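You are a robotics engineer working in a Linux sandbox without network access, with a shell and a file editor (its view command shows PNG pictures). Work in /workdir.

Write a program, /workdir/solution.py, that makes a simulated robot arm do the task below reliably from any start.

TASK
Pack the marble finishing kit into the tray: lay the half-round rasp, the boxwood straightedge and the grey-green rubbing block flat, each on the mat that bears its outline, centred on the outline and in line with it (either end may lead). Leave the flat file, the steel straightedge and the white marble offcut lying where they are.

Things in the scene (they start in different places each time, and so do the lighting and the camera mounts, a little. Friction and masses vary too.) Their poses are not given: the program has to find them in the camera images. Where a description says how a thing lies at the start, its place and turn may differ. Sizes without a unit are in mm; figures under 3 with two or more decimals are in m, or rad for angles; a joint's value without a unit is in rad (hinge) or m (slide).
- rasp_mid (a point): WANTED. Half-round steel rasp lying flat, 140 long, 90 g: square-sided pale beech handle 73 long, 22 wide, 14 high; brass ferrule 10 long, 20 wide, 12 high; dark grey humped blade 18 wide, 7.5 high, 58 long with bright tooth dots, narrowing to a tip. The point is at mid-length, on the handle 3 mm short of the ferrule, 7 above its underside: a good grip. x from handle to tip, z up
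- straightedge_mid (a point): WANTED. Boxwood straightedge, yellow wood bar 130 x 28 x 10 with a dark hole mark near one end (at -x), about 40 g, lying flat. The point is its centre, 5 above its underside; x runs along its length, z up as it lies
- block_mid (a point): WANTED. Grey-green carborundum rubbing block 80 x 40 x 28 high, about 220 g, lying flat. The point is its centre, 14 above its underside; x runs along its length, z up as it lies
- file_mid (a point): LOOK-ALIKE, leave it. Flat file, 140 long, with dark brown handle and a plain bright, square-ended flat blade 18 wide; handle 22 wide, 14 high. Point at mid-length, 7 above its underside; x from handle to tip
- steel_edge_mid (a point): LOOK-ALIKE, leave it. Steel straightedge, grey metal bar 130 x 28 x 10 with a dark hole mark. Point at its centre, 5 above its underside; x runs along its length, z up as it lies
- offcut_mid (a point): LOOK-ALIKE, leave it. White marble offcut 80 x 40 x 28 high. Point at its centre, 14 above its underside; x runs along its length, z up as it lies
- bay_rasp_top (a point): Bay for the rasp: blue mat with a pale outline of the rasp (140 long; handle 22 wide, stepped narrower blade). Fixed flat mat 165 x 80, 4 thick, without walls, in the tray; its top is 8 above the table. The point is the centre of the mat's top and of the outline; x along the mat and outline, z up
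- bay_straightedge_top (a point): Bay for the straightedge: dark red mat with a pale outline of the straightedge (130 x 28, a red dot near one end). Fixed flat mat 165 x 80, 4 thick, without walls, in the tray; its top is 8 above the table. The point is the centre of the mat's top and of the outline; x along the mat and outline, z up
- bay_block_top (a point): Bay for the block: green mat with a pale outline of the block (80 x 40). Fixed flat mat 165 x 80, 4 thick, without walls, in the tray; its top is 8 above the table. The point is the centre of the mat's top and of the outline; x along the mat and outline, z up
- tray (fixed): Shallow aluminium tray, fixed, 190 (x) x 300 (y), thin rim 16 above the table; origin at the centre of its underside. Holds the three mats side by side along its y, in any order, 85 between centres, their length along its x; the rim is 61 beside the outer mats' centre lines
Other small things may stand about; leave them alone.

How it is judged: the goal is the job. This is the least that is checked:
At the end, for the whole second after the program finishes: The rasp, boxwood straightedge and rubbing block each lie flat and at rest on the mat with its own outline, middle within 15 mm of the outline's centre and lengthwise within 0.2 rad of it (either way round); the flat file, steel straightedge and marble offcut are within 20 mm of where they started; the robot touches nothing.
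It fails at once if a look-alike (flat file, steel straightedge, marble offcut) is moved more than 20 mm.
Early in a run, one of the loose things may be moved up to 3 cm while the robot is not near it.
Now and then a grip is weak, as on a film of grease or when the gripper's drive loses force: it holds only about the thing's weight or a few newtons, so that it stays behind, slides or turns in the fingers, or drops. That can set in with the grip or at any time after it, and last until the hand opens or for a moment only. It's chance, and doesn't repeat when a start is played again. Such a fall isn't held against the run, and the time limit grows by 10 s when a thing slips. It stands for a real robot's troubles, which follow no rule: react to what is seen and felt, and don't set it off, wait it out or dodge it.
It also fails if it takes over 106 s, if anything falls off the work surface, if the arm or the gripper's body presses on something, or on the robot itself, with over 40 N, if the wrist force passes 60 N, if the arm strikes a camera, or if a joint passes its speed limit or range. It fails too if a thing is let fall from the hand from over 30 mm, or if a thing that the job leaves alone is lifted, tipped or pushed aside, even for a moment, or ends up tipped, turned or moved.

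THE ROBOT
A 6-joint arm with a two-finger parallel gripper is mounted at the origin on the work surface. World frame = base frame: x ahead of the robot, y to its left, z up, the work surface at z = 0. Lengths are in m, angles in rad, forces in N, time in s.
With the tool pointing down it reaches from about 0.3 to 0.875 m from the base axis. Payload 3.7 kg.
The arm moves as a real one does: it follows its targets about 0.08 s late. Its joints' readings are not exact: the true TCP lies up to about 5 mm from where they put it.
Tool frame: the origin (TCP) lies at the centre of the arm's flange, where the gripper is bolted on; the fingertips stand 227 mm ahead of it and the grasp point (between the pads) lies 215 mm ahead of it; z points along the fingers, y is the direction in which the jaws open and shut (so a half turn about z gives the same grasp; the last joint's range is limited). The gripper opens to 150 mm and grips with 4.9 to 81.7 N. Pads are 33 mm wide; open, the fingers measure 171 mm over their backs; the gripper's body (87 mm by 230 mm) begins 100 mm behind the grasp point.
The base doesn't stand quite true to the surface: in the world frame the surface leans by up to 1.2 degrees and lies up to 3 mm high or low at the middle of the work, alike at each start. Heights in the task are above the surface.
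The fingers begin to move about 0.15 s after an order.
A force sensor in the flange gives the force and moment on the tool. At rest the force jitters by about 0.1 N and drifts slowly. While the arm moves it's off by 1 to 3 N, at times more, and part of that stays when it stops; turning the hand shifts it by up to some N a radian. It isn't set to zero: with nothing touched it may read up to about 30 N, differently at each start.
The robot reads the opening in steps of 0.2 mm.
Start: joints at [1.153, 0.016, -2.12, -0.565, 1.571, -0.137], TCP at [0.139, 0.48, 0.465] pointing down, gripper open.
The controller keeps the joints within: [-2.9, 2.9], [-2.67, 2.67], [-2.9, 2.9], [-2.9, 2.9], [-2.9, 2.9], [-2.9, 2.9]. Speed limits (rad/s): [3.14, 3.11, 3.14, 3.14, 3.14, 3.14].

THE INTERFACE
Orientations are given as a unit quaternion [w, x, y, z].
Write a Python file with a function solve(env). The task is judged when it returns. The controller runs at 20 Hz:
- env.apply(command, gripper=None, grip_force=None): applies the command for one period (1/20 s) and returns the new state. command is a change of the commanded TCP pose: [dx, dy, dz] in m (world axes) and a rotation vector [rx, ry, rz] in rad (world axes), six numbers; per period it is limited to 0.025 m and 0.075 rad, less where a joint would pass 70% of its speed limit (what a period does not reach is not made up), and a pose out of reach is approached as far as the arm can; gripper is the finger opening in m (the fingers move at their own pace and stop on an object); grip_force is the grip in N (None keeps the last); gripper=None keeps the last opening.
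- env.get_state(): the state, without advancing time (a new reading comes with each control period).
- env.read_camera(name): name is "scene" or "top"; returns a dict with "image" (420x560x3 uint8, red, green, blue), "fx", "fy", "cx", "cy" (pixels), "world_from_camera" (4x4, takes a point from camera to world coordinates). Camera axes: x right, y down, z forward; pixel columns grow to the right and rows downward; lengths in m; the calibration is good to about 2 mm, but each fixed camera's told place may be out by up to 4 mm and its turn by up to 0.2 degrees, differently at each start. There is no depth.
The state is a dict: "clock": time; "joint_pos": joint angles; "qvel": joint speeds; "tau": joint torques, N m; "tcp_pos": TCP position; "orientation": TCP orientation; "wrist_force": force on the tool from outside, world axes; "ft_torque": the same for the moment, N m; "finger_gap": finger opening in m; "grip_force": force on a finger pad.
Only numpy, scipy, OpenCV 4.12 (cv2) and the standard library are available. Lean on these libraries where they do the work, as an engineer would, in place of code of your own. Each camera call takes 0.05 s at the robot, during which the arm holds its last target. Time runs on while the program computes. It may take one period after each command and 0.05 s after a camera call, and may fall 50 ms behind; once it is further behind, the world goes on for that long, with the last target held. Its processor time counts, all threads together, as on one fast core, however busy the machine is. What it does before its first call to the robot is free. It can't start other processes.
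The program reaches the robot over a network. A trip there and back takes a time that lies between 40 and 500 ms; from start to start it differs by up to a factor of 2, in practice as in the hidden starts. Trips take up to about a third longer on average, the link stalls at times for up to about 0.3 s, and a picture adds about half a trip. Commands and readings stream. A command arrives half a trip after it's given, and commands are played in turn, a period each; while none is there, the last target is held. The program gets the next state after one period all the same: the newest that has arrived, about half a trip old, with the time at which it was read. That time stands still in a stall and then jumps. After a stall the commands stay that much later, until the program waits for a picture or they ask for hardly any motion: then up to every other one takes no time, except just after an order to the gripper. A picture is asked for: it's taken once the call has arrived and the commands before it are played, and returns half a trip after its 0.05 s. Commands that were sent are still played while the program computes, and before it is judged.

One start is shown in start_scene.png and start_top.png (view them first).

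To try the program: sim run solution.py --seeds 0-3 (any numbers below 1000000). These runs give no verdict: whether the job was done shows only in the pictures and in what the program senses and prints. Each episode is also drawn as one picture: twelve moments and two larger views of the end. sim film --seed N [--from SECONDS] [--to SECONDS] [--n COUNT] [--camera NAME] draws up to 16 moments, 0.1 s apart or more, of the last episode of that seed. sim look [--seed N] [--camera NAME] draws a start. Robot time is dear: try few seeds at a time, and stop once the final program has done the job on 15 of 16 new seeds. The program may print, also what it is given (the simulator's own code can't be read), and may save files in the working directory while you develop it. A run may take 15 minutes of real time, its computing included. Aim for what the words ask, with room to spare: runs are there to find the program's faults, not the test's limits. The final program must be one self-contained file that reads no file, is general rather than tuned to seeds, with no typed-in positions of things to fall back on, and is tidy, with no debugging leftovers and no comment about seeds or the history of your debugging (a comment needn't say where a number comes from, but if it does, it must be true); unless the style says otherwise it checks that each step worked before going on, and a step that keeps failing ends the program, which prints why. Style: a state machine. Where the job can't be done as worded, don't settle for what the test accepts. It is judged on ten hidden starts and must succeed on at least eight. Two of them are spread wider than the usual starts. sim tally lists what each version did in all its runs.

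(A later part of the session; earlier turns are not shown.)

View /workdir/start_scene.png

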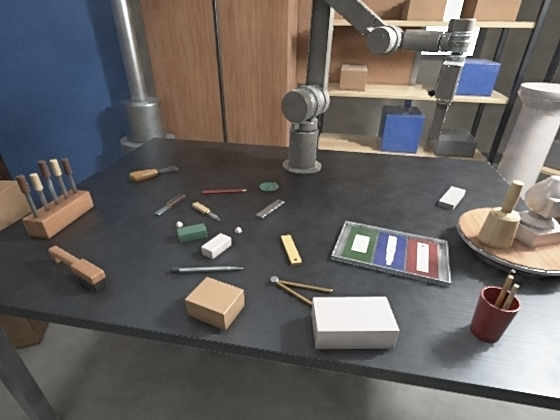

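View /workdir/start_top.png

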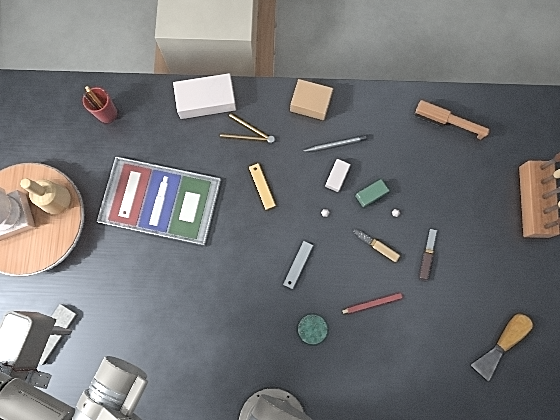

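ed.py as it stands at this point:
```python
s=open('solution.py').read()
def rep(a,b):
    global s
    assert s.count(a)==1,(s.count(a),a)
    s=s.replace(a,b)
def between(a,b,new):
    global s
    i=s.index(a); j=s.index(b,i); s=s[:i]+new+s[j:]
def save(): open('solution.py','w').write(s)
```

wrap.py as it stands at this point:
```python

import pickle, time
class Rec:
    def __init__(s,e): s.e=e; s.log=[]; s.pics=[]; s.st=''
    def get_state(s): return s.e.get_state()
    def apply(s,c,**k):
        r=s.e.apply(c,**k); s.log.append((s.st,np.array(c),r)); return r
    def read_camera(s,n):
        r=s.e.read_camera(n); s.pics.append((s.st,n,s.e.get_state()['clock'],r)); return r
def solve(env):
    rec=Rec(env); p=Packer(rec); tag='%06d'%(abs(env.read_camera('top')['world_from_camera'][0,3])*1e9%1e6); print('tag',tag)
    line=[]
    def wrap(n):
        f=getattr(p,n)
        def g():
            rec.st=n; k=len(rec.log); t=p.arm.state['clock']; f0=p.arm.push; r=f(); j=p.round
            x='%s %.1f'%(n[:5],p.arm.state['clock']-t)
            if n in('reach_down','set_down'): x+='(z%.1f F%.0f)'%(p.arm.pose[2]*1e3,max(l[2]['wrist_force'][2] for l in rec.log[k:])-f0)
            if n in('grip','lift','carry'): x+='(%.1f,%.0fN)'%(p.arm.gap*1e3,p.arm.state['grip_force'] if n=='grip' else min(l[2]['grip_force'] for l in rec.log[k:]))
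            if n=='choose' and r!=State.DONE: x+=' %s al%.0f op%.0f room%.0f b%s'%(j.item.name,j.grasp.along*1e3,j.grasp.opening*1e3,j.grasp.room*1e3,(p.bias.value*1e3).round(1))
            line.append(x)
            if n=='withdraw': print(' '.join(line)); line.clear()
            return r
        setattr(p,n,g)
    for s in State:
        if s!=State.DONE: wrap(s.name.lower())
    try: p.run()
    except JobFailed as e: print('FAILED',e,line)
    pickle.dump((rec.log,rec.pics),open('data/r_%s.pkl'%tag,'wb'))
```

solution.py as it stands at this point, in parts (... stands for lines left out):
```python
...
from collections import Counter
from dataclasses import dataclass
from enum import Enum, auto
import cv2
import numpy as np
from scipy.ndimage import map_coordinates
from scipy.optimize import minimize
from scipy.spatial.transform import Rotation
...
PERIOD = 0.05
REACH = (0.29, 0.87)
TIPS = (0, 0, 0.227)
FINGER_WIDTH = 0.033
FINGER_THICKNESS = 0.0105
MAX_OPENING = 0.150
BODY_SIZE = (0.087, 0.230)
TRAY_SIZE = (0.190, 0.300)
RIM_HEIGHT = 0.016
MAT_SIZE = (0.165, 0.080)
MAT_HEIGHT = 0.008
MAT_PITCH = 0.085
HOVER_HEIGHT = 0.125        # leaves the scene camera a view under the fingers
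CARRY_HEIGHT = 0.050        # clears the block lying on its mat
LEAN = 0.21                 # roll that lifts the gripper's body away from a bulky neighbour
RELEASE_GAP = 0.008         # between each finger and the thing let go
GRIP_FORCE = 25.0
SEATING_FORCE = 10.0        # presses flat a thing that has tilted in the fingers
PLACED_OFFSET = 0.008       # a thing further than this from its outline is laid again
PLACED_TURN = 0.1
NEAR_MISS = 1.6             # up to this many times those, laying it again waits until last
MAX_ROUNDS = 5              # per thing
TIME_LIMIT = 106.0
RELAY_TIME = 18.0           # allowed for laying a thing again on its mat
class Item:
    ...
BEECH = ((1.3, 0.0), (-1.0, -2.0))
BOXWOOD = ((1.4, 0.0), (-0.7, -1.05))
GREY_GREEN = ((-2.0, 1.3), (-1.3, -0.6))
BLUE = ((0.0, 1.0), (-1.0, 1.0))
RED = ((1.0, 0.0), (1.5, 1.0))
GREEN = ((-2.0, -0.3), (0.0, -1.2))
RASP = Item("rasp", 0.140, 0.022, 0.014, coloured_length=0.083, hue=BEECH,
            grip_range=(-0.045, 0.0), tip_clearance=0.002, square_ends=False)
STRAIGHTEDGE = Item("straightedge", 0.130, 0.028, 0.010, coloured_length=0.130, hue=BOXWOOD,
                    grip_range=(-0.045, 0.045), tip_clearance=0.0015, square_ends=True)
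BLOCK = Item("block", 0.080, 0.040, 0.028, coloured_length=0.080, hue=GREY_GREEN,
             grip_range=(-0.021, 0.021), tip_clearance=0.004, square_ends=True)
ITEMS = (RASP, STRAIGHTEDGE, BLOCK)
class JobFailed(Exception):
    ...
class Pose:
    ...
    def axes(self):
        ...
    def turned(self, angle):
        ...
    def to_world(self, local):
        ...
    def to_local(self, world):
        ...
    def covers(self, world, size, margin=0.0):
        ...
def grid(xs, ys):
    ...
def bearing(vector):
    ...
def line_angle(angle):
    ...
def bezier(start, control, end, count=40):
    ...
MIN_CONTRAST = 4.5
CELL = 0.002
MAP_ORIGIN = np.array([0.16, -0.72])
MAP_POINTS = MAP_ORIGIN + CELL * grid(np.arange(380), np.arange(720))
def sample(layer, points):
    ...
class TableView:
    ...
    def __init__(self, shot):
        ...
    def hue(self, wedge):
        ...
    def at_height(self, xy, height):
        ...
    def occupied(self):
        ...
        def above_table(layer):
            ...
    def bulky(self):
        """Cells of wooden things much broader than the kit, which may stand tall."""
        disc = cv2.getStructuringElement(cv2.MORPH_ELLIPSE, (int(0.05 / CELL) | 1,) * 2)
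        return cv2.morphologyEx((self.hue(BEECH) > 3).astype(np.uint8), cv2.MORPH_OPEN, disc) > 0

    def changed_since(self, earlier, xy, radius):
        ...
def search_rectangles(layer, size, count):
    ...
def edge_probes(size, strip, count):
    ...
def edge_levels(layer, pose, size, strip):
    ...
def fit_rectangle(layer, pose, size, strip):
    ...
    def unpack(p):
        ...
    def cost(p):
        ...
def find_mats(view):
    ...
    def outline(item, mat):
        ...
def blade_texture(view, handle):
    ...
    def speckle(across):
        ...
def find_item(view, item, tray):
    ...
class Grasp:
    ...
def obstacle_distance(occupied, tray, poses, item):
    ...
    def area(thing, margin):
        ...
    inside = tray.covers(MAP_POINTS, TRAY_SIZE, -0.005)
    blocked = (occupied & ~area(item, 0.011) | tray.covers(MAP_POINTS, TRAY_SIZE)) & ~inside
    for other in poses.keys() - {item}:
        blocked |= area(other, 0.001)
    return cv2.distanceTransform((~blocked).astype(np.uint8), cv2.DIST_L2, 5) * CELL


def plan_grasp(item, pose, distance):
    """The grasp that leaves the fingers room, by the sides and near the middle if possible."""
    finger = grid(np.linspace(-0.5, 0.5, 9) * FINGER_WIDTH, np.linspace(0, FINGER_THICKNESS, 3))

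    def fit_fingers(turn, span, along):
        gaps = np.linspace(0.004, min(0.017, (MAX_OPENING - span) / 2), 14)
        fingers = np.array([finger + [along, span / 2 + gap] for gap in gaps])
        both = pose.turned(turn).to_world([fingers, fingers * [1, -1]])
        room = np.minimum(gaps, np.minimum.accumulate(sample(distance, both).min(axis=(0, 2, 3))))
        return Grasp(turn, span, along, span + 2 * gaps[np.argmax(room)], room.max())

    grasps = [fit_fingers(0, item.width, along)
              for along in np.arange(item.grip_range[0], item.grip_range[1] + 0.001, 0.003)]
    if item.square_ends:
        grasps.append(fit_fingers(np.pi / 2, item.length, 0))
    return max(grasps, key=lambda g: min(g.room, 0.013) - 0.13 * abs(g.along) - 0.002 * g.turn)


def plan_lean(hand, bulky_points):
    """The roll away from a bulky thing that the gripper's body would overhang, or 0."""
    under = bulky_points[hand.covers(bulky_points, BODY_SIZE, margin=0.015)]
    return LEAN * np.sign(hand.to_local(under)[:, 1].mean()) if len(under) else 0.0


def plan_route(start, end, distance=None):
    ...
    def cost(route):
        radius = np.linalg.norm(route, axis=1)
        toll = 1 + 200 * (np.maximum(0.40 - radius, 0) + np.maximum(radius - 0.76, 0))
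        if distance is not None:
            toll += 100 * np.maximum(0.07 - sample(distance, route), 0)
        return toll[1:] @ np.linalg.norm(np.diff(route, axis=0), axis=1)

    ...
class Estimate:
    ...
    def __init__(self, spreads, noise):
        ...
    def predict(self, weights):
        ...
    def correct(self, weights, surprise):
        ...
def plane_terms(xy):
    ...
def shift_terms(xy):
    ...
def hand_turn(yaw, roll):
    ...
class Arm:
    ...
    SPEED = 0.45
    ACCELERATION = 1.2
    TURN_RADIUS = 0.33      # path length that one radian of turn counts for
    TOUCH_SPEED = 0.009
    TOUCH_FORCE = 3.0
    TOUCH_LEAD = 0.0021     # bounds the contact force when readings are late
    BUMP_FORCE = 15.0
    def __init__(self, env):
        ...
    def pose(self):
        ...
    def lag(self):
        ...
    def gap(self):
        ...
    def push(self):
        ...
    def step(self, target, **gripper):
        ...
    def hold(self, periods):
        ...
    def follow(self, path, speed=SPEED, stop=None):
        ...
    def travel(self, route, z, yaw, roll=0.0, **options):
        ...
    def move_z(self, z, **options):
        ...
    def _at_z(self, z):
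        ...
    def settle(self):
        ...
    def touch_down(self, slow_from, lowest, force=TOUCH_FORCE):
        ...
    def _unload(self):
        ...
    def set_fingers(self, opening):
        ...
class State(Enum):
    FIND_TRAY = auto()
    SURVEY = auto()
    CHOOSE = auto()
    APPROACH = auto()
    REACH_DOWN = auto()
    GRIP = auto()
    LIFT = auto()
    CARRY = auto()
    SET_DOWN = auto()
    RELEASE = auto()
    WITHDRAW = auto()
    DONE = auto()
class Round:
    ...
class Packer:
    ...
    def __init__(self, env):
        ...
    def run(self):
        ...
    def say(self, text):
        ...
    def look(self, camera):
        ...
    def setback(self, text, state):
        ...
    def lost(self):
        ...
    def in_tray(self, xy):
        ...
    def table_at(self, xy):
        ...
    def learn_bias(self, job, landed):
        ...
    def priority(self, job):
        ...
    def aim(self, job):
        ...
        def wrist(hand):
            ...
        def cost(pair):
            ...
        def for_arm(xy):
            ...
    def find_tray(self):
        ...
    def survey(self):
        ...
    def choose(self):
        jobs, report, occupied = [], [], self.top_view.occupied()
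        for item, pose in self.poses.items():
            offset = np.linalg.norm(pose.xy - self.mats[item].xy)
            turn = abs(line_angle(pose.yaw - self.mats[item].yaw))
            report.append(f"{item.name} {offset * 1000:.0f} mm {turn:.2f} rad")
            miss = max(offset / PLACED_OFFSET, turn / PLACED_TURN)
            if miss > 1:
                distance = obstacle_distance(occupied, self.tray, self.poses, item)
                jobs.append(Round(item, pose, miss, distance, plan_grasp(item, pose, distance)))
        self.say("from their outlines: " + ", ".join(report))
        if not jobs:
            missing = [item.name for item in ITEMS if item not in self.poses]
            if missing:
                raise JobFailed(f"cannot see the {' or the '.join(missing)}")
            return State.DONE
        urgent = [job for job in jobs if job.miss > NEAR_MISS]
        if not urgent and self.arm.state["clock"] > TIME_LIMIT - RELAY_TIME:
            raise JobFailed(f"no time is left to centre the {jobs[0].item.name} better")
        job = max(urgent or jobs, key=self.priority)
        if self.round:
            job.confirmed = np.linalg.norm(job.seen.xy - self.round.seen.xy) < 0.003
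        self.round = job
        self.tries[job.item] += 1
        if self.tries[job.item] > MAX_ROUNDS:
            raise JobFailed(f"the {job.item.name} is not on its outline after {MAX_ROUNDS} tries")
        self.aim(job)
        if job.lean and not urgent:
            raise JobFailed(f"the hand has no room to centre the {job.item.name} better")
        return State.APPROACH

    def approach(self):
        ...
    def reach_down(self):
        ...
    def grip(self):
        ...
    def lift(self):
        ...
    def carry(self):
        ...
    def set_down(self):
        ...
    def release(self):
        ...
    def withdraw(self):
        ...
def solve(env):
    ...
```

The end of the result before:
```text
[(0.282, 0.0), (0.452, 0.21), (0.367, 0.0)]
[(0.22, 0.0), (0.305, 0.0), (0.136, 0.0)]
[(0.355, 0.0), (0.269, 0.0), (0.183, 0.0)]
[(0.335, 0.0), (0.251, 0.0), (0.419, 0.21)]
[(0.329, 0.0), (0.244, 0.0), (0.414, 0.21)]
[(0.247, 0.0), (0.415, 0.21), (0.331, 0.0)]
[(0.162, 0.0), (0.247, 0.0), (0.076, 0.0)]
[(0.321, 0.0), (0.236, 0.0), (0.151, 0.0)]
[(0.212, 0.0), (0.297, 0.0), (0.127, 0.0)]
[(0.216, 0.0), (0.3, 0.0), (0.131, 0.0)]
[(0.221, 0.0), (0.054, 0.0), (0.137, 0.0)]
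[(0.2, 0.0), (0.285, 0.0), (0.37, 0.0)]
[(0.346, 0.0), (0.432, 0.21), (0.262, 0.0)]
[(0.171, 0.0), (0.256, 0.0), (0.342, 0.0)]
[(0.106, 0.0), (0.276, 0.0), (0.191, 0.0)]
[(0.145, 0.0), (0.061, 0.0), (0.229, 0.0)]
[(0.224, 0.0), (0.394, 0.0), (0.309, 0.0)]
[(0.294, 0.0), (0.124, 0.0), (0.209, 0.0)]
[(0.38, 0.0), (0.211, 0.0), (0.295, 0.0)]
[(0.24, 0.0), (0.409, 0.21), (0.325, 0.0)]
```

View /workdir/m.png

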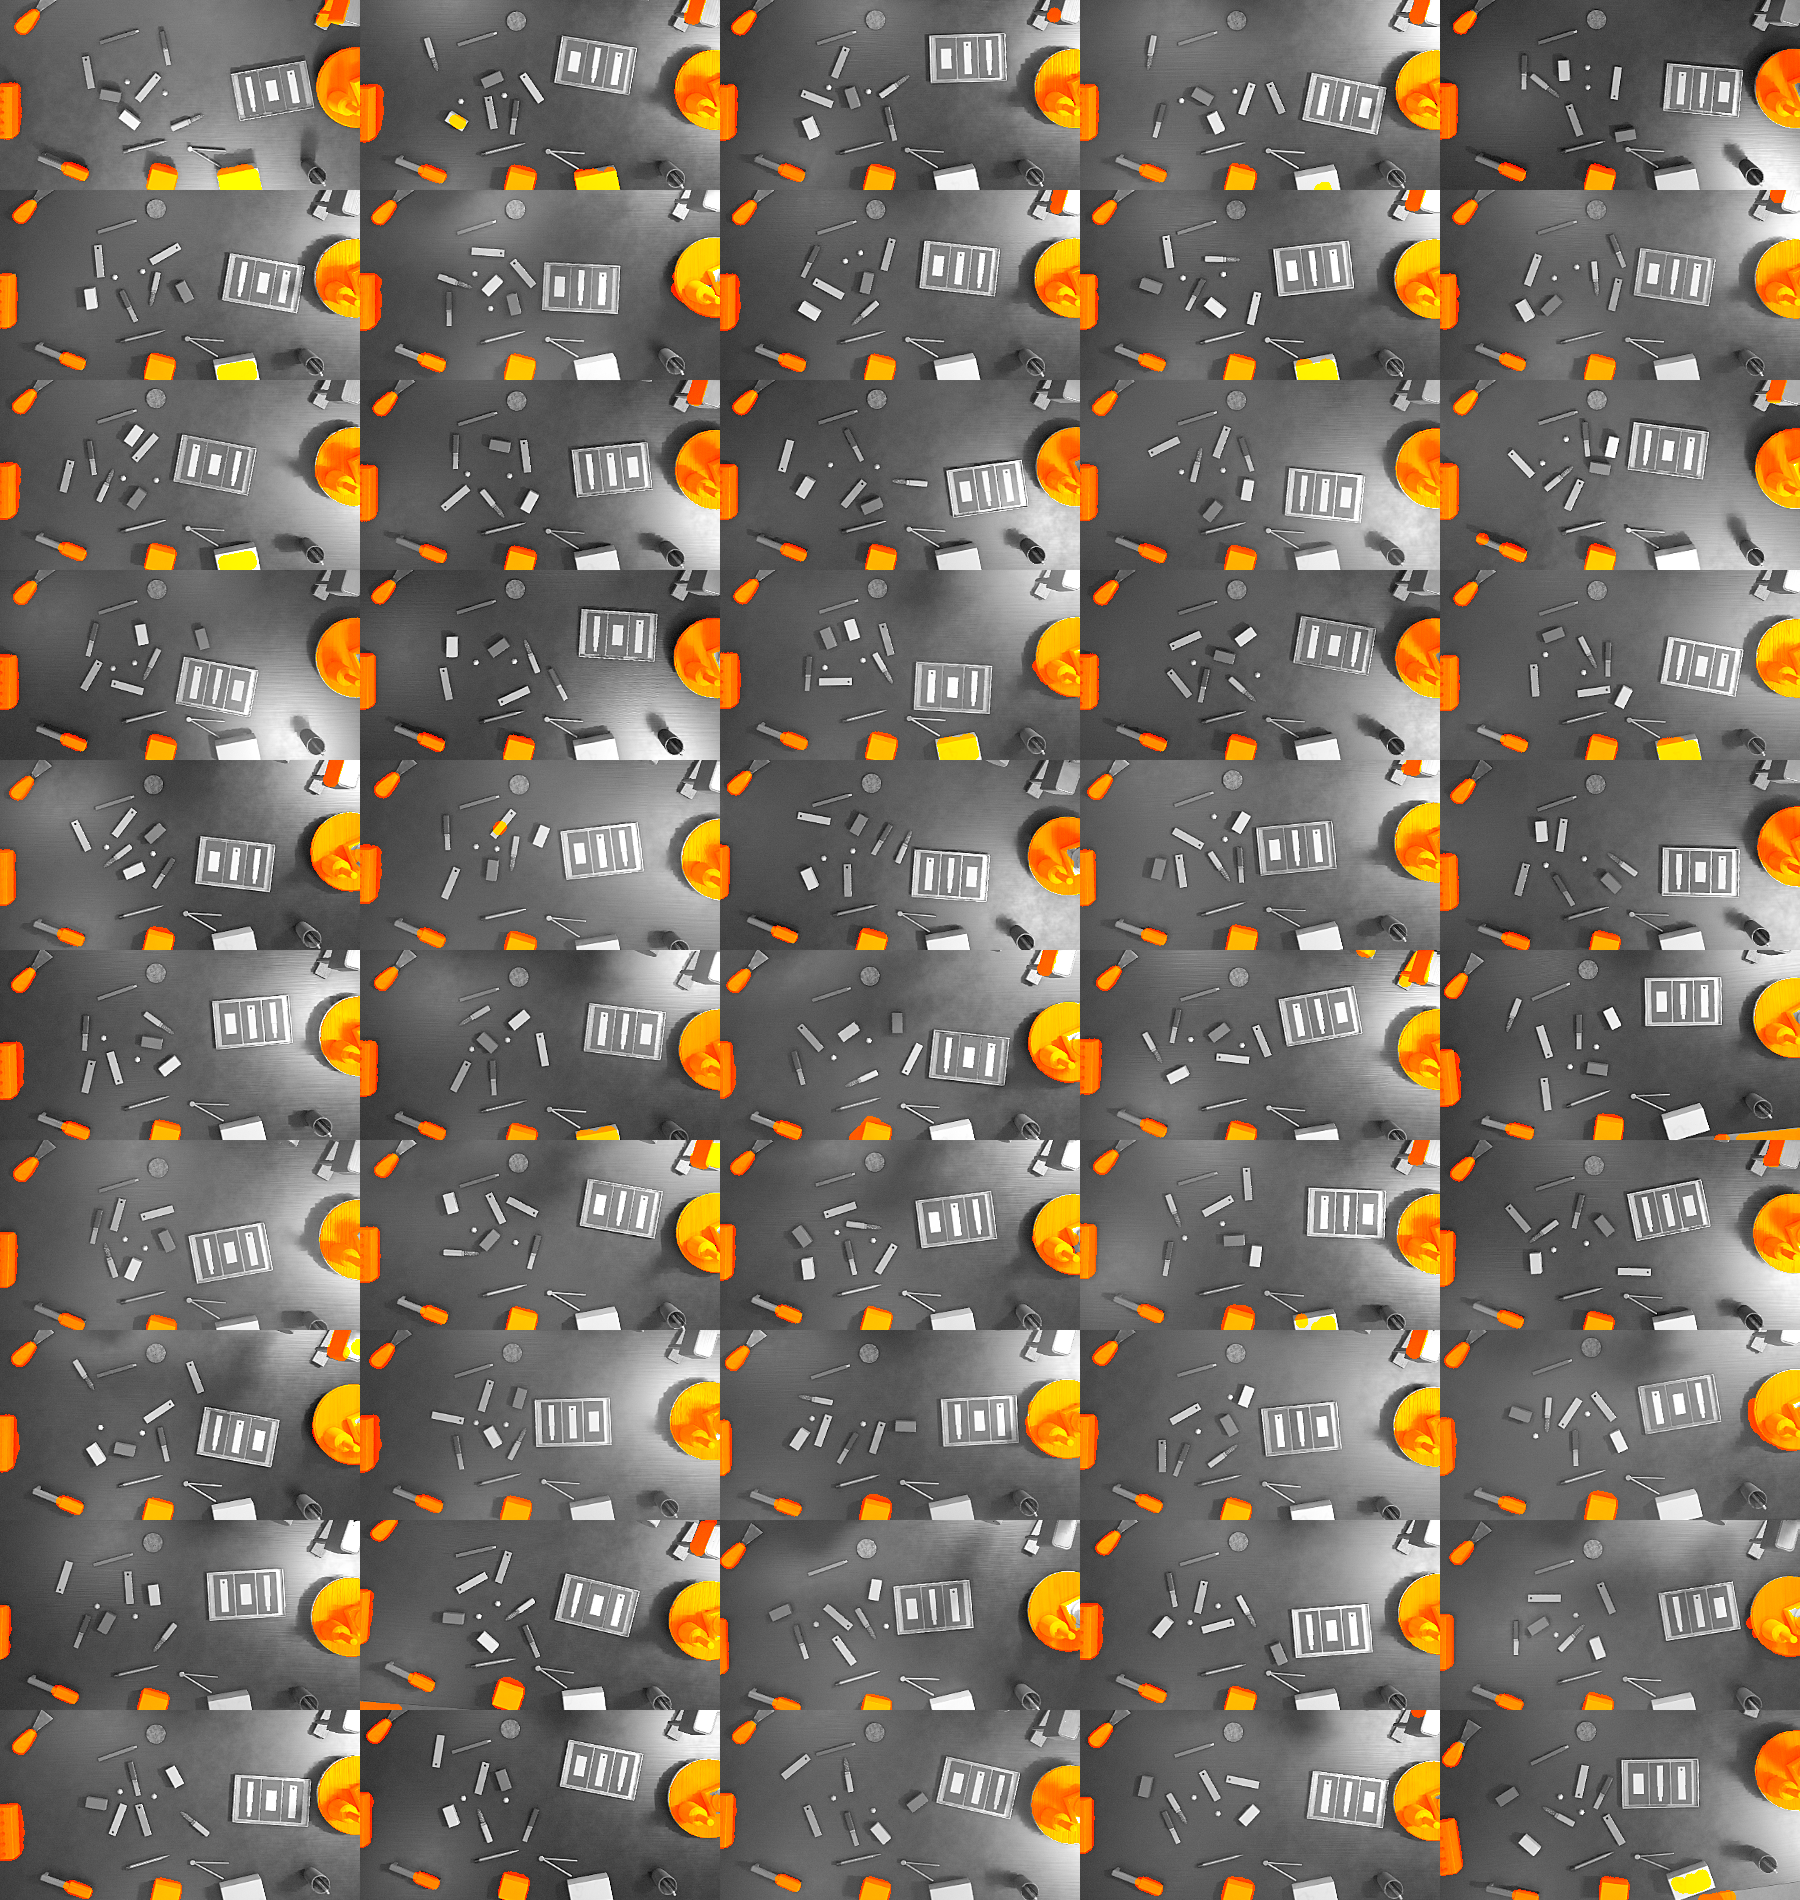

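```bash
cd /workdir; cat > e13.py <<'E'
from ed import *
rep("int(0.05 / CELL)","int(0.07 / CELL)"); rep("self.hue(BEECH) > 3","self.hue(BEECH) > 4"); rep("BODY_SIZE, margin=0.015","BODY_SIZE, margin=0.008")
rep("def plan_grasp(item, pose, distance)","def plan_grasp(item, pose, distance, bulky_points)")
rep("    grasps = [fit",'''    def merit(grasp):
        overhangs = bool(plan_lean(pose.turned(grasp.turn), bulky_points))
        return min(grasp.room, 0.013) - 0.13 * abs(grasp.along) - 0.002 * grasp.turn - 0.012 * overhangs

    grasps = [fit'''.replace("        return min(grasp.room, 0.013) - 0.13 * abs(grasp.along) - 0.002 * grasp.turn - 0.012 * overhangs","        drawbacks = 0.13 * abs(grasp.along) + 0.002 * grasp.turn + 0.012 * overhangs\n        return min(grasp.room, 0.013) - drawbacks"))
rep("key=lambda g: min(g.room, 0.013) - 0.13 * abs(g.along) - 0.002 * g.turn)","key=merit)")
rep("                jobs.append(Round(item, pose, miss, distance, plan_grasp(item, pose, distance)))","                grasp = plan_grasp(item, pose, distance, self.bulky_points)\n                jobs.append(Round(item, pose, miss, distance, grasp))")
save()
E
python3 e13.py; sed -i "s/j.item.name,j.grasp.along/j.item.name+' lean%.1f'%j.lean,j.grasp.along/" wrap.py; rm data/r_*; sed 's/margin=0.008/margin=0.06/' solution.py | cat - wrap.py > dev.py; sim run dev.py --seeds 204
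```

```text
seed 204: ran (55.56 s, 1.13 s of it while the program computed)
  peaks (forces smoothed over 0.04 s; joint_speed as a share of its limit): {'wrist_N': 24.52, 'joint_speed': 0.47}
  printed:
    tag 624195
      0.0 s: from their outlines: rasp 374 mm 0.42 rad, straightedge 839 mm 1.10 rad, block 368 mm 0.62 rad
    find_ 0.0 surve 0.0 choos 0.0 block lean0.0 al-0 op74 room17 b[-0.1 -0.5  0. ] appro 3.1 reach 7.0(z0.8 F24) grip 0.7(40.0,25N) lift 0.6(39.8,15N) carry 1.5(39.8,25N) set_d 4.3(z21.4 F5) relea 0.4 withd 2.1
     19.6 s: from their outlines: rasp 395 mm 0.41 rad, straightedge 839 mm 1.10 rad, block 7 mm 0.02 rad
    surve 0.0 choos 0.0 rasp lean0.0 al-30 op46 room11 b[-2.6  1.6  7. ] appro 2.7 reach 4.6(z-1.4 F19) grip 0.6(21.9,25N) lift 0.6(21.9,25N) carry 1.6(21.9,25N) set_d 3.6(z15.1 F9) relea 0.4 withd 2.2
     35.8 s: from their outlines: rasp 6 mm 0.02 rad, straightedge 839 mm 1.10 rad, block 7 mm 0.02 rad
    surve 0.0 choos 0.0 straightedge lean0.2 al0 op62 room17 b[-1.9  3.3  2.7] appro 3.3 reach 4.4(z-5.7 F16) grip 0.6(27.8,25N) lift 0.5(27.8,25N) carry 3.4(27.8,25N) set_d 3.0(z20.5 F6) relea 0.5 withd 2.2
     53.7 s: from their outlines: rasp 6 mm 0.02 rad, straightedge 4 mm 0.02 rad, block 7 mm 0.04 rad
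     53.7 s: all three things lie on their outlines
seed 204 drawn, picture: /workdir/pics/film_64_204.png
1 run
```

```bash
cd /workdir; sim run dev.py --seeds 0,3; cat > df.py <<'E'
import pickle,glob,cv2,numpy as np
g=lambda x:np.clip(x,0,255).astype('uint8'); rows=[]
for f in sorted(glob.glob('data/r_*')):
    tops=[p[3]['image'].astype('f') for p in pickle.load(open(f,'rb'))[1] if p[1]=='top']
    rows.append(np.hstack([g(x)[110:340,60:480,::-1] for x in (tops[3],tops[-1],128+2*(tops[-1]-tops[0]))]))
cv2.imwrite('m.png',cv2.resize(np.vstack(rows),None,fx=1.5,fy=1.5,interpolation=cv2.INTER_CUBIC))
E
python3 df.py; cp $(sim film --seed 204 --from 47 --to 52.5 --n 6 | awk '{print $NF}') m2.png;  cp $(sim film --seed 204 --n 2 --camera top | awk '{print $NF}') m3.png
```

View /workdir/m.png

View /workdir/m2.png

View /workdir/m3.png

```text
seed 0: ran (86.28 s, 1.86 s of it while the program computed)
  peaks (forces smoothed over 0.04 s; joint_speed as a share of its limit): {'wrist_N': 26.59, 'joint_speed': 0.39}
  printed:
    tag 286880
      0.0 s: from their outlines: rasp 800 mm 0.00 rad, straightedge 305 mm 0.14 rad, block 651 mm 1.25 rad
    find_ 0.0 surve 0.0 choos 0.0 rasp lean0.0 al0 op56 room17 b[-0.6 -2.7  0. ] appro 4.1 reach 7.0(z-6.9 F24) grip 0.7(21.8,25N) lift 0.5(21.8,25N) carry 2.7(21.8,25N) set_d 3.8(z16.4 F7) relea 0.4 withd 2.1
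     21.3 s: from their outlines: rasp 9 mm 0.01 rad, straightedge 305 mm 0.14 rad, block 652 mm 1.25 rad
     29.9 s: straightedge: it slipped out on lifting
    surve 0.0 choos 0.0 straightedge lean0.0 al-21 op56 room13 b[-0.5 -2.1  8.7] appro 2.8 reach 4.4(z-0.1 F14) grip 0.9(27.8,19N) lift 0.6(0.5,0N) withd 2.5
     32.4 s: from their outlines: rasp 8 mm 0.01 rad, straightedge 307 mm 0.15 rad, block 651 mm 1.24 rad
    surve 0.0 choos 0.0 straightedge lean0.0 al-24 op54 room13 b[-0.5 -2.1  8.7] appro 2.9 reach 3.7(z-0.2 F17) grip 0.6(27.8,25N) lift 0.6(27.8,25N) carry 1.5(27.8,25N) set_d 3.0(z14.3 F7) relea 0.4 withd 2.4
     47.4 s: from their outlines: rasp 8 mm 0.01 rad, straightedge 1 mm 0.02 rad, block 651 mm 1.25 rad
    surve 0.0 choos 0.0 block lean0.2 al-0 op74 room17 b[-0.4 -1.7  8.5] appro 3.0 reach 6.5(z-3.1 F18) grip 0.6(40.0,25N) lift 0.5(40.0,25N) carry 2.9(40.0,25N) set_d 4.3(z27.7 F5) relea 0.5 withd 2.2
     68.0 s: from their outlines: rasp 8 mm 0.00 rad, straightedge 1 mm 0.02 rad, block 6 mm 0.01 rad
    surve 0.0 choos 0.0 rasp lean0.0 al0 op56 room17 b[-5.6 -0.5  9.5] appro 2.4 reach 6.3(z13.7 F16) grip 0.6(21.8,25N) lift 0.5(21.8,25N) carry 0.3(21.8,25N) set_d 3.8(z15.9 F6) relea 0.4 withd 2.0
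     84.4 s: from their outlines: rasp 3 mm 0.00 rad, straightedge 1 mm 0.02 rad, block 6 mm 0.03 rad
     84.4 s: all three things lie on their outlines
seed 3: ran (66.18 s, 1.52 s of it while the program computed)
  peaks (forces smoothed over 0.04 s; joint_speed as a share of its limit): {'wrist_N': 21.52, 'joint_speed': 0.64}
  printed:
    tag 077944
      0.0 s: from their outlines: rasp 396 mm 0.97 rad, straightedge 625 mm 1.17 rad, block 404 mm 0.30 rad
    find_ 0.0 surve 0.0 choos 0.0 rasp lean0.0 al0 op56 room17 b[0.1 0.6 0. ] appro 3.0 reach 4.9(z0.1 F16) grip 0.7(21.8,25N) lift 0.6(21.8,25N) carry 1.5(21.8,25N) set_d 3.1(z16.2 F6) relea 0.4 withd 2.3
     16.4 s: from their outlines: rasp 3 mm 0.02 rad, straightedge 625 mm 1.18 rad, block 404 mm 0.31 rad
    surve 0.0 choos 0.0 straightedge lean0.0 al0 op56 room13 b[ 1.2  2.2 -1.3] appro 3.2 reach 4.2(z-4.9 F18) grip 0.6(27.8,25N) lift 0.6(27.8,25N) carry 2.2(27.8,25N) set_d 2.6(z14.7 F8) relea 0.4 withd 1.8
     31.9 s: from their outlines: rasp 3 mm 0.01 rad, straightedge 8 mm 0.01 rad, block 404 mm 0.31 rad
    surve 0.0 choos 0.0 block lean0.0 al-0 op66 room12 b[-2.6  4.7  2.9] appro 2.8 reach 5.9(z-2.0 F20) grip 0.5(40.0,25N) lift 0.5(40.0,25N) carry 1.7(40.0,25N) set_d 5.2(z15.9 F9) relea 0.4 withd 2.1
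     51.2 s: from their outlines: rasp 3 mm 0.01 rad, straightedge 8 mm 0.01 rad, block 2 mm 0.03 rad
    surve 0.0 choos 0.0 straightedge lean0.0 al0 op62 room17 b[-1.8  4.8  4.5] appro 2.0 reach 4.6(z12.5 F18) grip 0.6(27.8,25N) lift 0.5(27.8,25N) carry 0.3(27.8,25N) set_d 2.8(z14.4 F11) relea 0.4 withd 1.8
     64.4 s: from their outlines: rasp 3 mm 0.01 rad, straightedge 1 mm 0.00 rad, block 2 mm 0.03 rad
     64.4 s: all three things lie on their outlines
seed 0 drawn, picture: /workdir/pics/film_66_0.png
seed 3 drawn, picture: /workdir/pics/film_66_3.png
2 run
```

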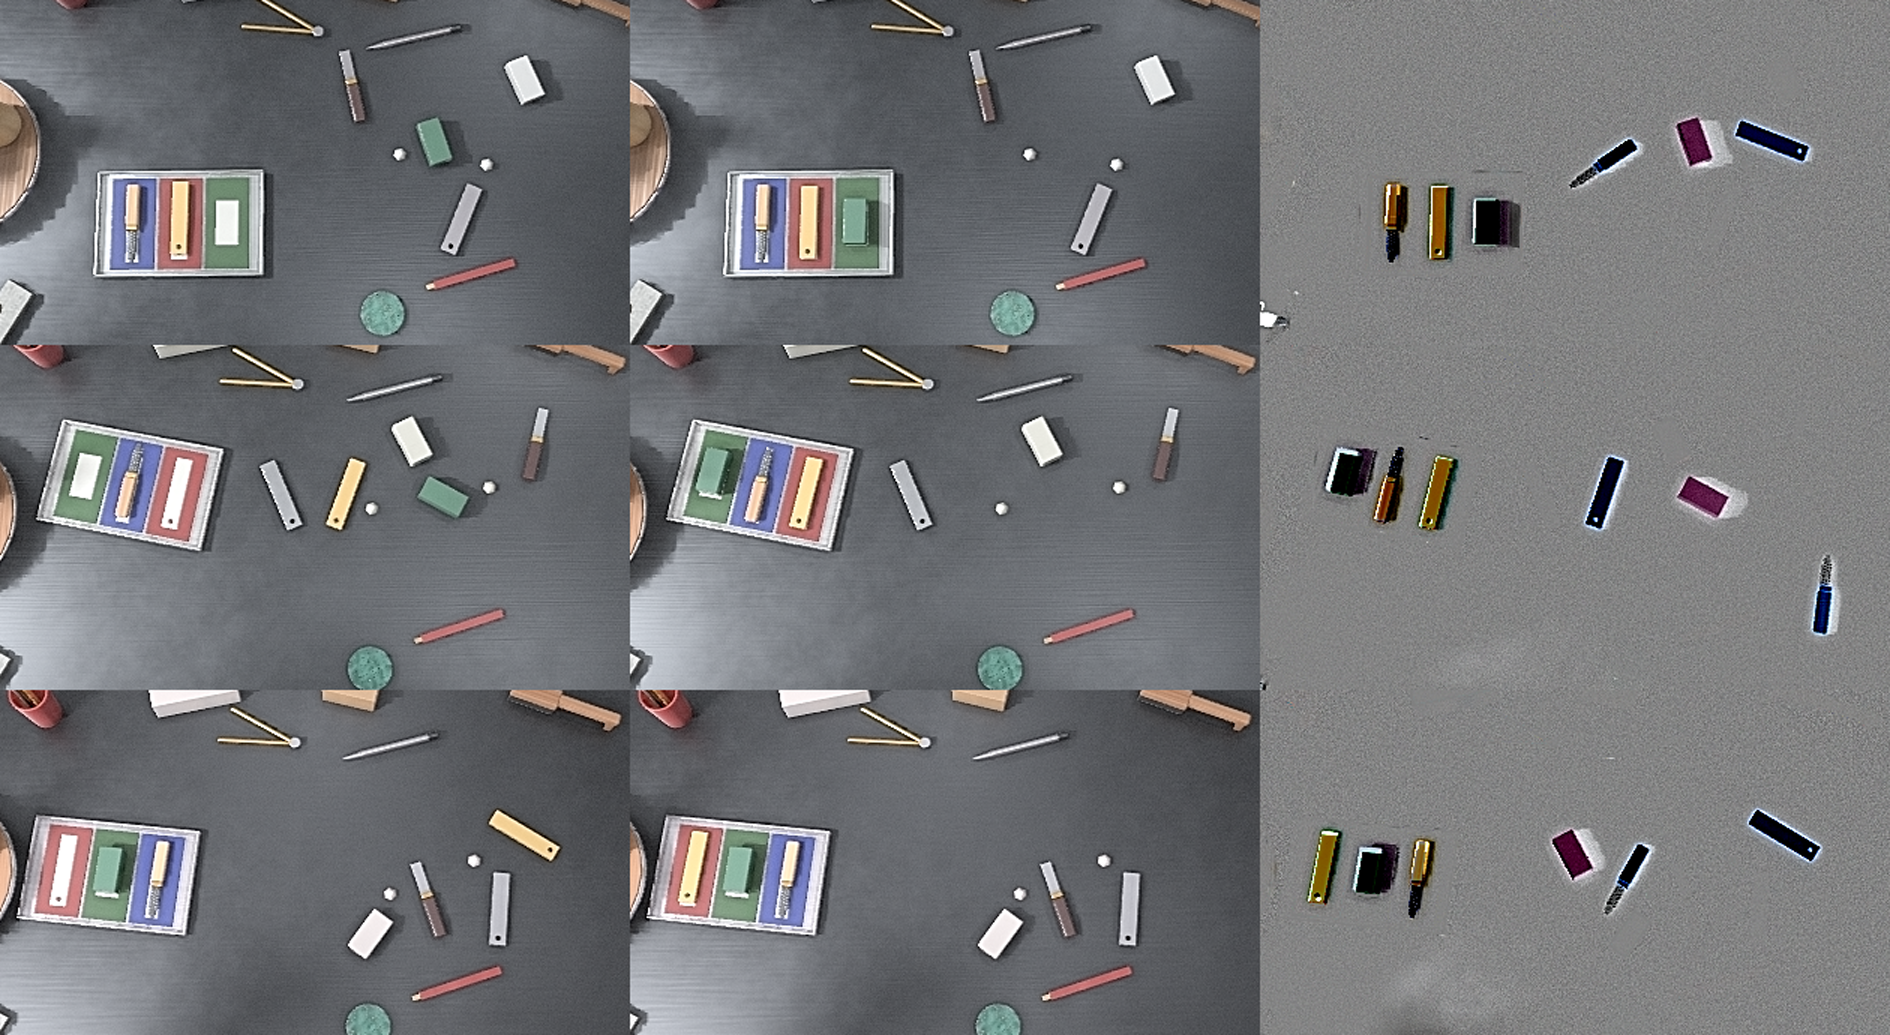

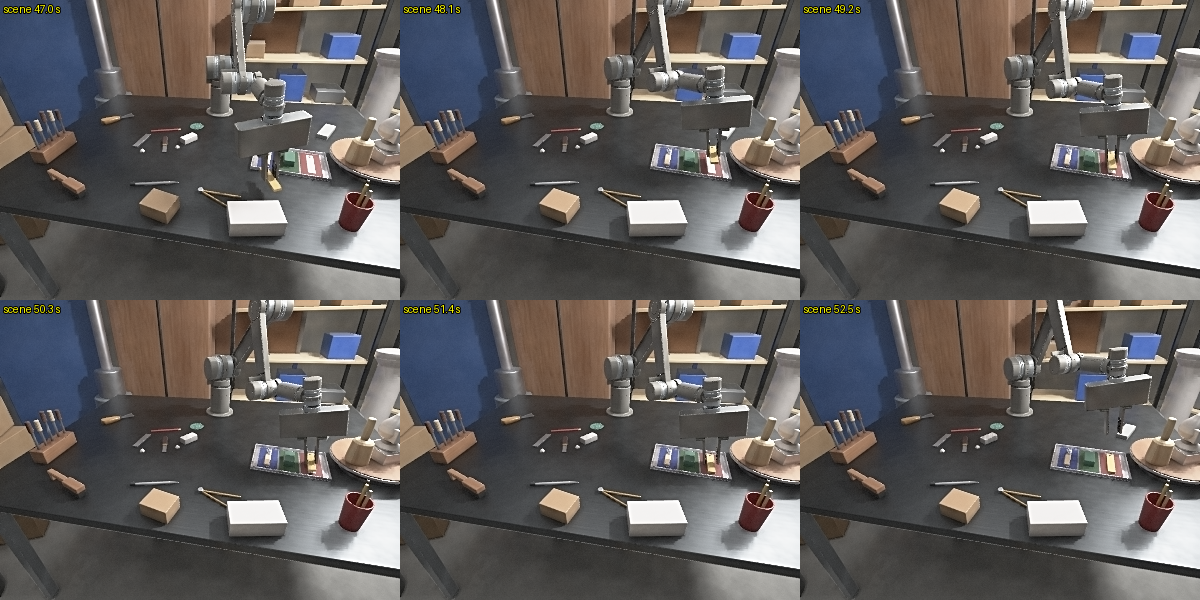

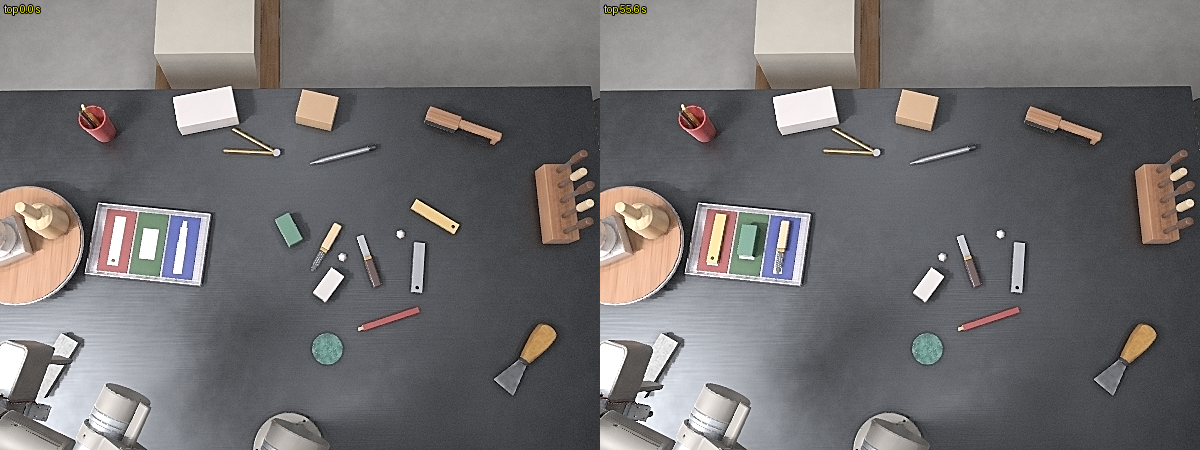

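```bash
cd /workdir; sed -i 's/radius - 0.76, 0/radius - 0.70, 0/' solution.py; sed 's/margin=0.008/margin=0.11/' solution.py | cat - wrap.py > dev.py; sim run dev.py --seeds 3; awk 'length>101' solution.py; sed -n '/    def priority/,$p' solution.py
```

```text
seed 3: ran (68.35 s, 1.44 s of it while the program computed)
  peaks (forces smoothed over 0.04 s; joint_speed as a share of its limit): {'wrist_N': 24.89, 'joint_speed': 0.61}
  printed:
    tag 077944
      0.0 s: from their outlines: rasp 396 mm 0.97 rad, straightedge 625 mm 1.17 rad, block 404 mm 0.30 rad
    find_ 0.0 surve 0.0 choos 0.0 straightedge lean0.0 al0 op56 room13 b[0.1 0.6 0. ] appro 3.6 reach 5.4(z-4.9 F17) grip 0.6(27.8,25N) lift 0.5(27.8,25N) carry 2.2(27.8,25N) set_d 3.1(z14.8 F6) relea 0.4 withd 1.9
     17.9 s: from their outlines: rasp 389 mm 0.97 rad, straightedge 9 mm 0.00 rad, block 404 mm 0.31 rad
    surve 0.0 choos 0.0 block lean0.0 al-0 op64 room12 b[-4.1  3.9  3.7] appro 2.9 reach 6.0(z-2.0 F23) grip 0.6(40.0,25N) lift 0.6(40.0,25N) carry 1.7(40.0,25N) set_d 5.0(z15.6 F7) relea 0.4 withd 2.0
     36.9 s: from their outlines: rasp 389 mm 0.98 rad, straightedge 9 mm 0.00 rad, block 1 mm 0.01 rad
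    surve 0.0 choos 0.0 rasp lean-0.2 al0 op56 room17 b[-3.8  4.1  4.3] appro 2.4 reach 4.3(z0.1 F22) grip 0.6(21.8,25N) lift 0.5(21.8,25N) carry 2.0(21.8,25N) set_d 3.5(z18.2 F8) relea 0.5 withd 2.5
     53.2 s: from their outlines: rasp 3 mm 0.02 rad, straightedge 9 mm 0.01 rad, block 1 mm 0.00 rad
    surve 0.0 choos 0.0 straightedge lean0.0 al0 op62 room17 b[-2.   4.7  3.7] appro 1.9 reach 4.9(z12.4 F19) grip 0.6(27.8,25N) lift 0.5(27.8,25N) carry 0.3(27.8,25N) set_d 2.7(z14.3 F10) relea 0.4 withd 2.0
     66.5 s: from their outlines: rasp 4 mm 0.00 rad, straightedge 2 mm 0.00 rad, block 1 mm 0.01 rad
     66.5 s: all three things lie on their outlines
seed 3 drawn, picture: /workdir/pics/film_67_3.png
1 run
    def priority(self, job):
        """A stray in the tray goes first; cramped places wait for a better calibration."""
        body = grid(np.linspace(-0.5, 0.5, 15), [-0.5, 0.5]) * [job.item.length, job.item.width]
        room = min(job.grasp.room, sample(job.distance, job.seen.to_world(body)).min())
        return self.in_tray(job.seen.xy), not plan_lean(self.mats[job.item], self.bulky_points), room

    def aim(self, job):
        """Hand poses for picking and placing, with the least turning that the wrist allows."""
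        def wrist(hand):
            swing = bearing(hand.xy) - bearing(self.home)
            return self.home_wrist + swing - (hand.yaw - self.home[3])

        def cost(pair):
            pick, place = pair
            excess = sum(max(abs(wrist(hand)) - 2.6, 0) for hand in pair)
            return 100 * excess + abs(place.yaw - pick.yaw) + 0.1 * abs(pick.yaw - self.home[3])

        def for_arm(xy):
            levelled = self.top_view.at_height(xy, MAT_HEIGHT + self.table_at(xy)[0])
            return levelled + shift_terms(xy) @ self.bias.value

        grasp = job.grasp
        seen, mat = job.seen.turned(grasp.turn), self.mats[job.item].turned(grasp.turn)
        pick_xy = for_arm(seen.to_world([grasp.along, 0]))
        job.pick, job.place = min(
            ((Pose(pick_xy, seen.yaw + i * np.pi),
              Pose(for_arm(mat.to_world([grasp.along * (-1) ** (i + k), 0])), mat.yaw + k * np.pi))
             for i in range(-3, 2) for k in range(-1, 2)), key=cost)
        if not grasp.turn:
            job.lean = plan_lean(job.place, self.bulky_points)

    def find_tray(self):
        for _ in range(3):
            view = self.look("top")
            self.mats = find_mats(view)
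            if self.mats:
                break
        else:
            raise JobFailed("the tray's three mats are not to be seen")
        self.tray = Pose(np.mean([m.xy for m in self.mats.values()], axis=0), self.mats[RASP].yaw)
        self.bulky_points = MAP_POINTS[view.bulky() & ~self.tray.covers(MAP_POINTS, TRAY_SIZE)]
        # Across its line of sight the scene camera is as good as the top one: take the mean.
        side_view = self.look("scene")
        side_mats = find_mats(side_view)
        if side_mats:
            across = Pose(self.tray.xy, bearing(self.tray.xy - side_view.eye[:2])).axes[1]
            shift = np.mean([m.xy for m in side_mats.values()], axis=0) - self.tray.xy
            self.bias.value[:2] += across * np.clip(shift @ across / 2, -0.007, 0.007)
        return State.SURVEY

    def survey(self):
        self.side_view = self.look("scene")
        self.poses = {}
        for _ in range(3):
            self.top_view = self.look("top")
            for item in ITEMS:
                if item not in self.poses and (pose := find_item(self.top_view, item, self.tray)):
                    self.poses[item] = pose
            if len(self.poses) == len(ITEMS):
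                break
        if self.round and self.round.laid and self.round.item in self.poses:
            self.learn_bias(self.round, self.poses[self.round.item])
        return State.CHOOSE

    def choose(self):
        jobs, report, occupied = [], [], self.top_view.occupied()
        for item, pose in self.poses.items():
            offset = np.linalg.norm(pose.xy - self.mats[item].xy)
            turn = abs(line_angle(pose.yaw - self.mats[item].yaw))
            report.append(f"{item.name} {offset * 1000:.0f} mm {turn:.2f} rad")
            miss = max(offset / PLACED_OFFSET, turn / PLACED_TURN)
            if miss > 1:
                distance = obstacle_distance(occupied, self.tray, self.poses, item)
                grasp = plan_grasp(item, pose, distance, self.bulky_points)
                jobs.append(Round(item, pose, miss, distance, grasp))
        self.say("from their outlines: " + ", ".join(report))
        if not jobs:
            missing = [item.name for item in ITEMS if item not in self.poses]
            if missing:
                raise JobFailed(f"cannot see the {' or the '.join(missing)}")
            return State.DONE
        urgent = [job for job in jobs if job.miss > NEAR_MISS]
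        if not urgent and self.arm.state["clock"] > TIME_LIMIT - RELAY_TIME:
            raise JobFailed(f"no time is left to centre the {jobs[0].item.name} better")
        job = max(urgent or jobs, key=self.priority)
        if self.round:
            job.confirmed = np.linalg.norm(job.seen.xy - self.round.seen.xy) < 0.003
        self.round = job
        self.tries[job.item] += 1
        if self.tries[job.item] > MAX_ROUNDS:
            raise JobFailed(f"the {job.item.name} is not on its outline after {MAX_ROUNDS} tries")
        self.aim(job)
        if job.lean and not urgent:
            raise JobFailed(f"the hand has no room to centre the {job.item.name} better")
        return State.APPROACH

    def approach(self):
        arm, job = self.arm, self.round
        arm.step(arm.target, gripper=job.grasp.opening, grip_force=GRIP_FORCE)
        arm.travel(plan_route(arm.target[:2], job.pick.xy), HOVER_HEIGHT, job.pick.yaw)
        arm.settle()
        if abs(arm.gap - job.grasp.opening) > 0.003:
            return self.setback("the fingers did not take the ordered opening", State.WITHDRAW)
        if not job.confirmed and self.look("scene").changed_since(self.side_view, job.seen.xy, 0.07):
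            return self.setback("something moved since the survey", State.WITHDRAW)
        return State.REACH_DOWN

    def reach_down(self):
        job = self.round
        xy, in_tray = job.pick.xy, self.in_tray(job.seen.xy)
        table, doubt = self.table_at(xy)
        highest = table + doubt + (RIM_HEIGHT if in_tray else 0)
        contact = self.arm.touch_down(highest + job.item.height, table - doubt - 0.008)
        if contact is None:
            return self.setback("no table felt beside it", State.WITHDRAW)
        if contact > highest + 0.004:
            return self.setback("a finger came down on something", State.WITHDRAW)
        if not in_tray:
            self.surface.correct(plane_terms(xy), contact - table)
        job.tip_height = job.item.tip_clearance
        self.arm.move_z(contact + job.tip_height)
        return State.GRIP

    def grip(self):
        arm, grasp = self.arm, self.round.grasp
        for _ in range(2):
            arm.set_fingers(0.0)
            if abs(arm.gap - grasp.span) > 0.004:
                return self.setback(f"the fingers closed to {arm.gap * 1000:.0f} mm", State.RELEASE)
            if arm.state["grip_force"] > GRIP_FORCE / 2:
                return State.LIFT
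            self.say(f"{self.round.item.name}: the grip is weak")
            arm.set_fingers(grasp.opening)
        return State.RELEASE

    def lift(self):
        self.arm.move_z(self.arm.target[2] + CARRY_HEIGHT, speed=0.15)
        self.arm.hold(2)
        if self.lost():
            return self.setback("it slipped out on lifting", State.WITHDRAW)
        return State.CARRY

    def carry(self):
        arm, job = self.arm, self.round
        z = self.table_at(job.place.xy)[0] + CARRY_HEIGHT + job.tip_height
        route = plan_route(arm.target[:2], job.place.xy, job.distance)
        arrived = arm.travel(route, z, job.place.yaw, job.lean, speed=0.35, stop=self.lost)
        arm.settle()
        if self.lost():
            return self.setback("it dropped on the way", State.WITHDRAW)
        return State.SET_DOWN if arrived else State.CARRY

    def set_down(self):
        job = self.round
        xy = job.place.xy
        table, doubt = self.table_at(xy)
        expected = table + MAT_HEIGHT + job.tip_height + abs(job.lean) * job.grasp.span / 2
        lowest = expected - doubt - 0.02
        slide = job.item.height - job.tip_height    # how far it may have slid down unnoticed
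        contact = self.arm.touch_down(expected + doubt + slide, lowest)
        if contact is None:
            raise JobFailed(f"no mat felt under the {job.item.name}")
        job.laid = not self.lost() and abs(contact - expected) < doubt + 0.002
        if job.laid:
            self.surface.correct(plane_terms(xy), contact - expected)
            return State.RELEASE
        if contact > expected and not self.lost():
            self.arm.hold(5)
            self.arm.touch_down(contact, lowest, SEATING_FORCE)
        return self.setback("it slipped in the fingers", State.RELEASE)

    def release(self):
        arm, grasp = self.arm, self.round.grasp
        opening = min(grasp.opening, max(grasp.span, arm.gap) + 2 * RELEASE_GAP)
        # The lower finger of a leaning hand opens downhill and needs room to do so.
        arm.move_z(arm.target[2] + abs(arm.target[4]) * RELEASE_GAP)
        for _ in range(3):
            arm.set_fingers(opening)
            if arm.gap > opening - 0.005:
                return State.WITHDRAW
        raise JobFailed("the fingers do not open")

    def withdraw(self):
        arm = self.arm
        arm.move_z(max(arm.target[2], 0.08))
        arm.travel(plan_route(arm.target[:2], self.home[:2]), *self.home[2:4])
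        arm.settle()
        return State.SURVEY


def solve(env):
    packer = Packer(env)
    try:
        packer.run()
    except JobFailed as reason:
        packer.say(f"giving up: {reason}")
```

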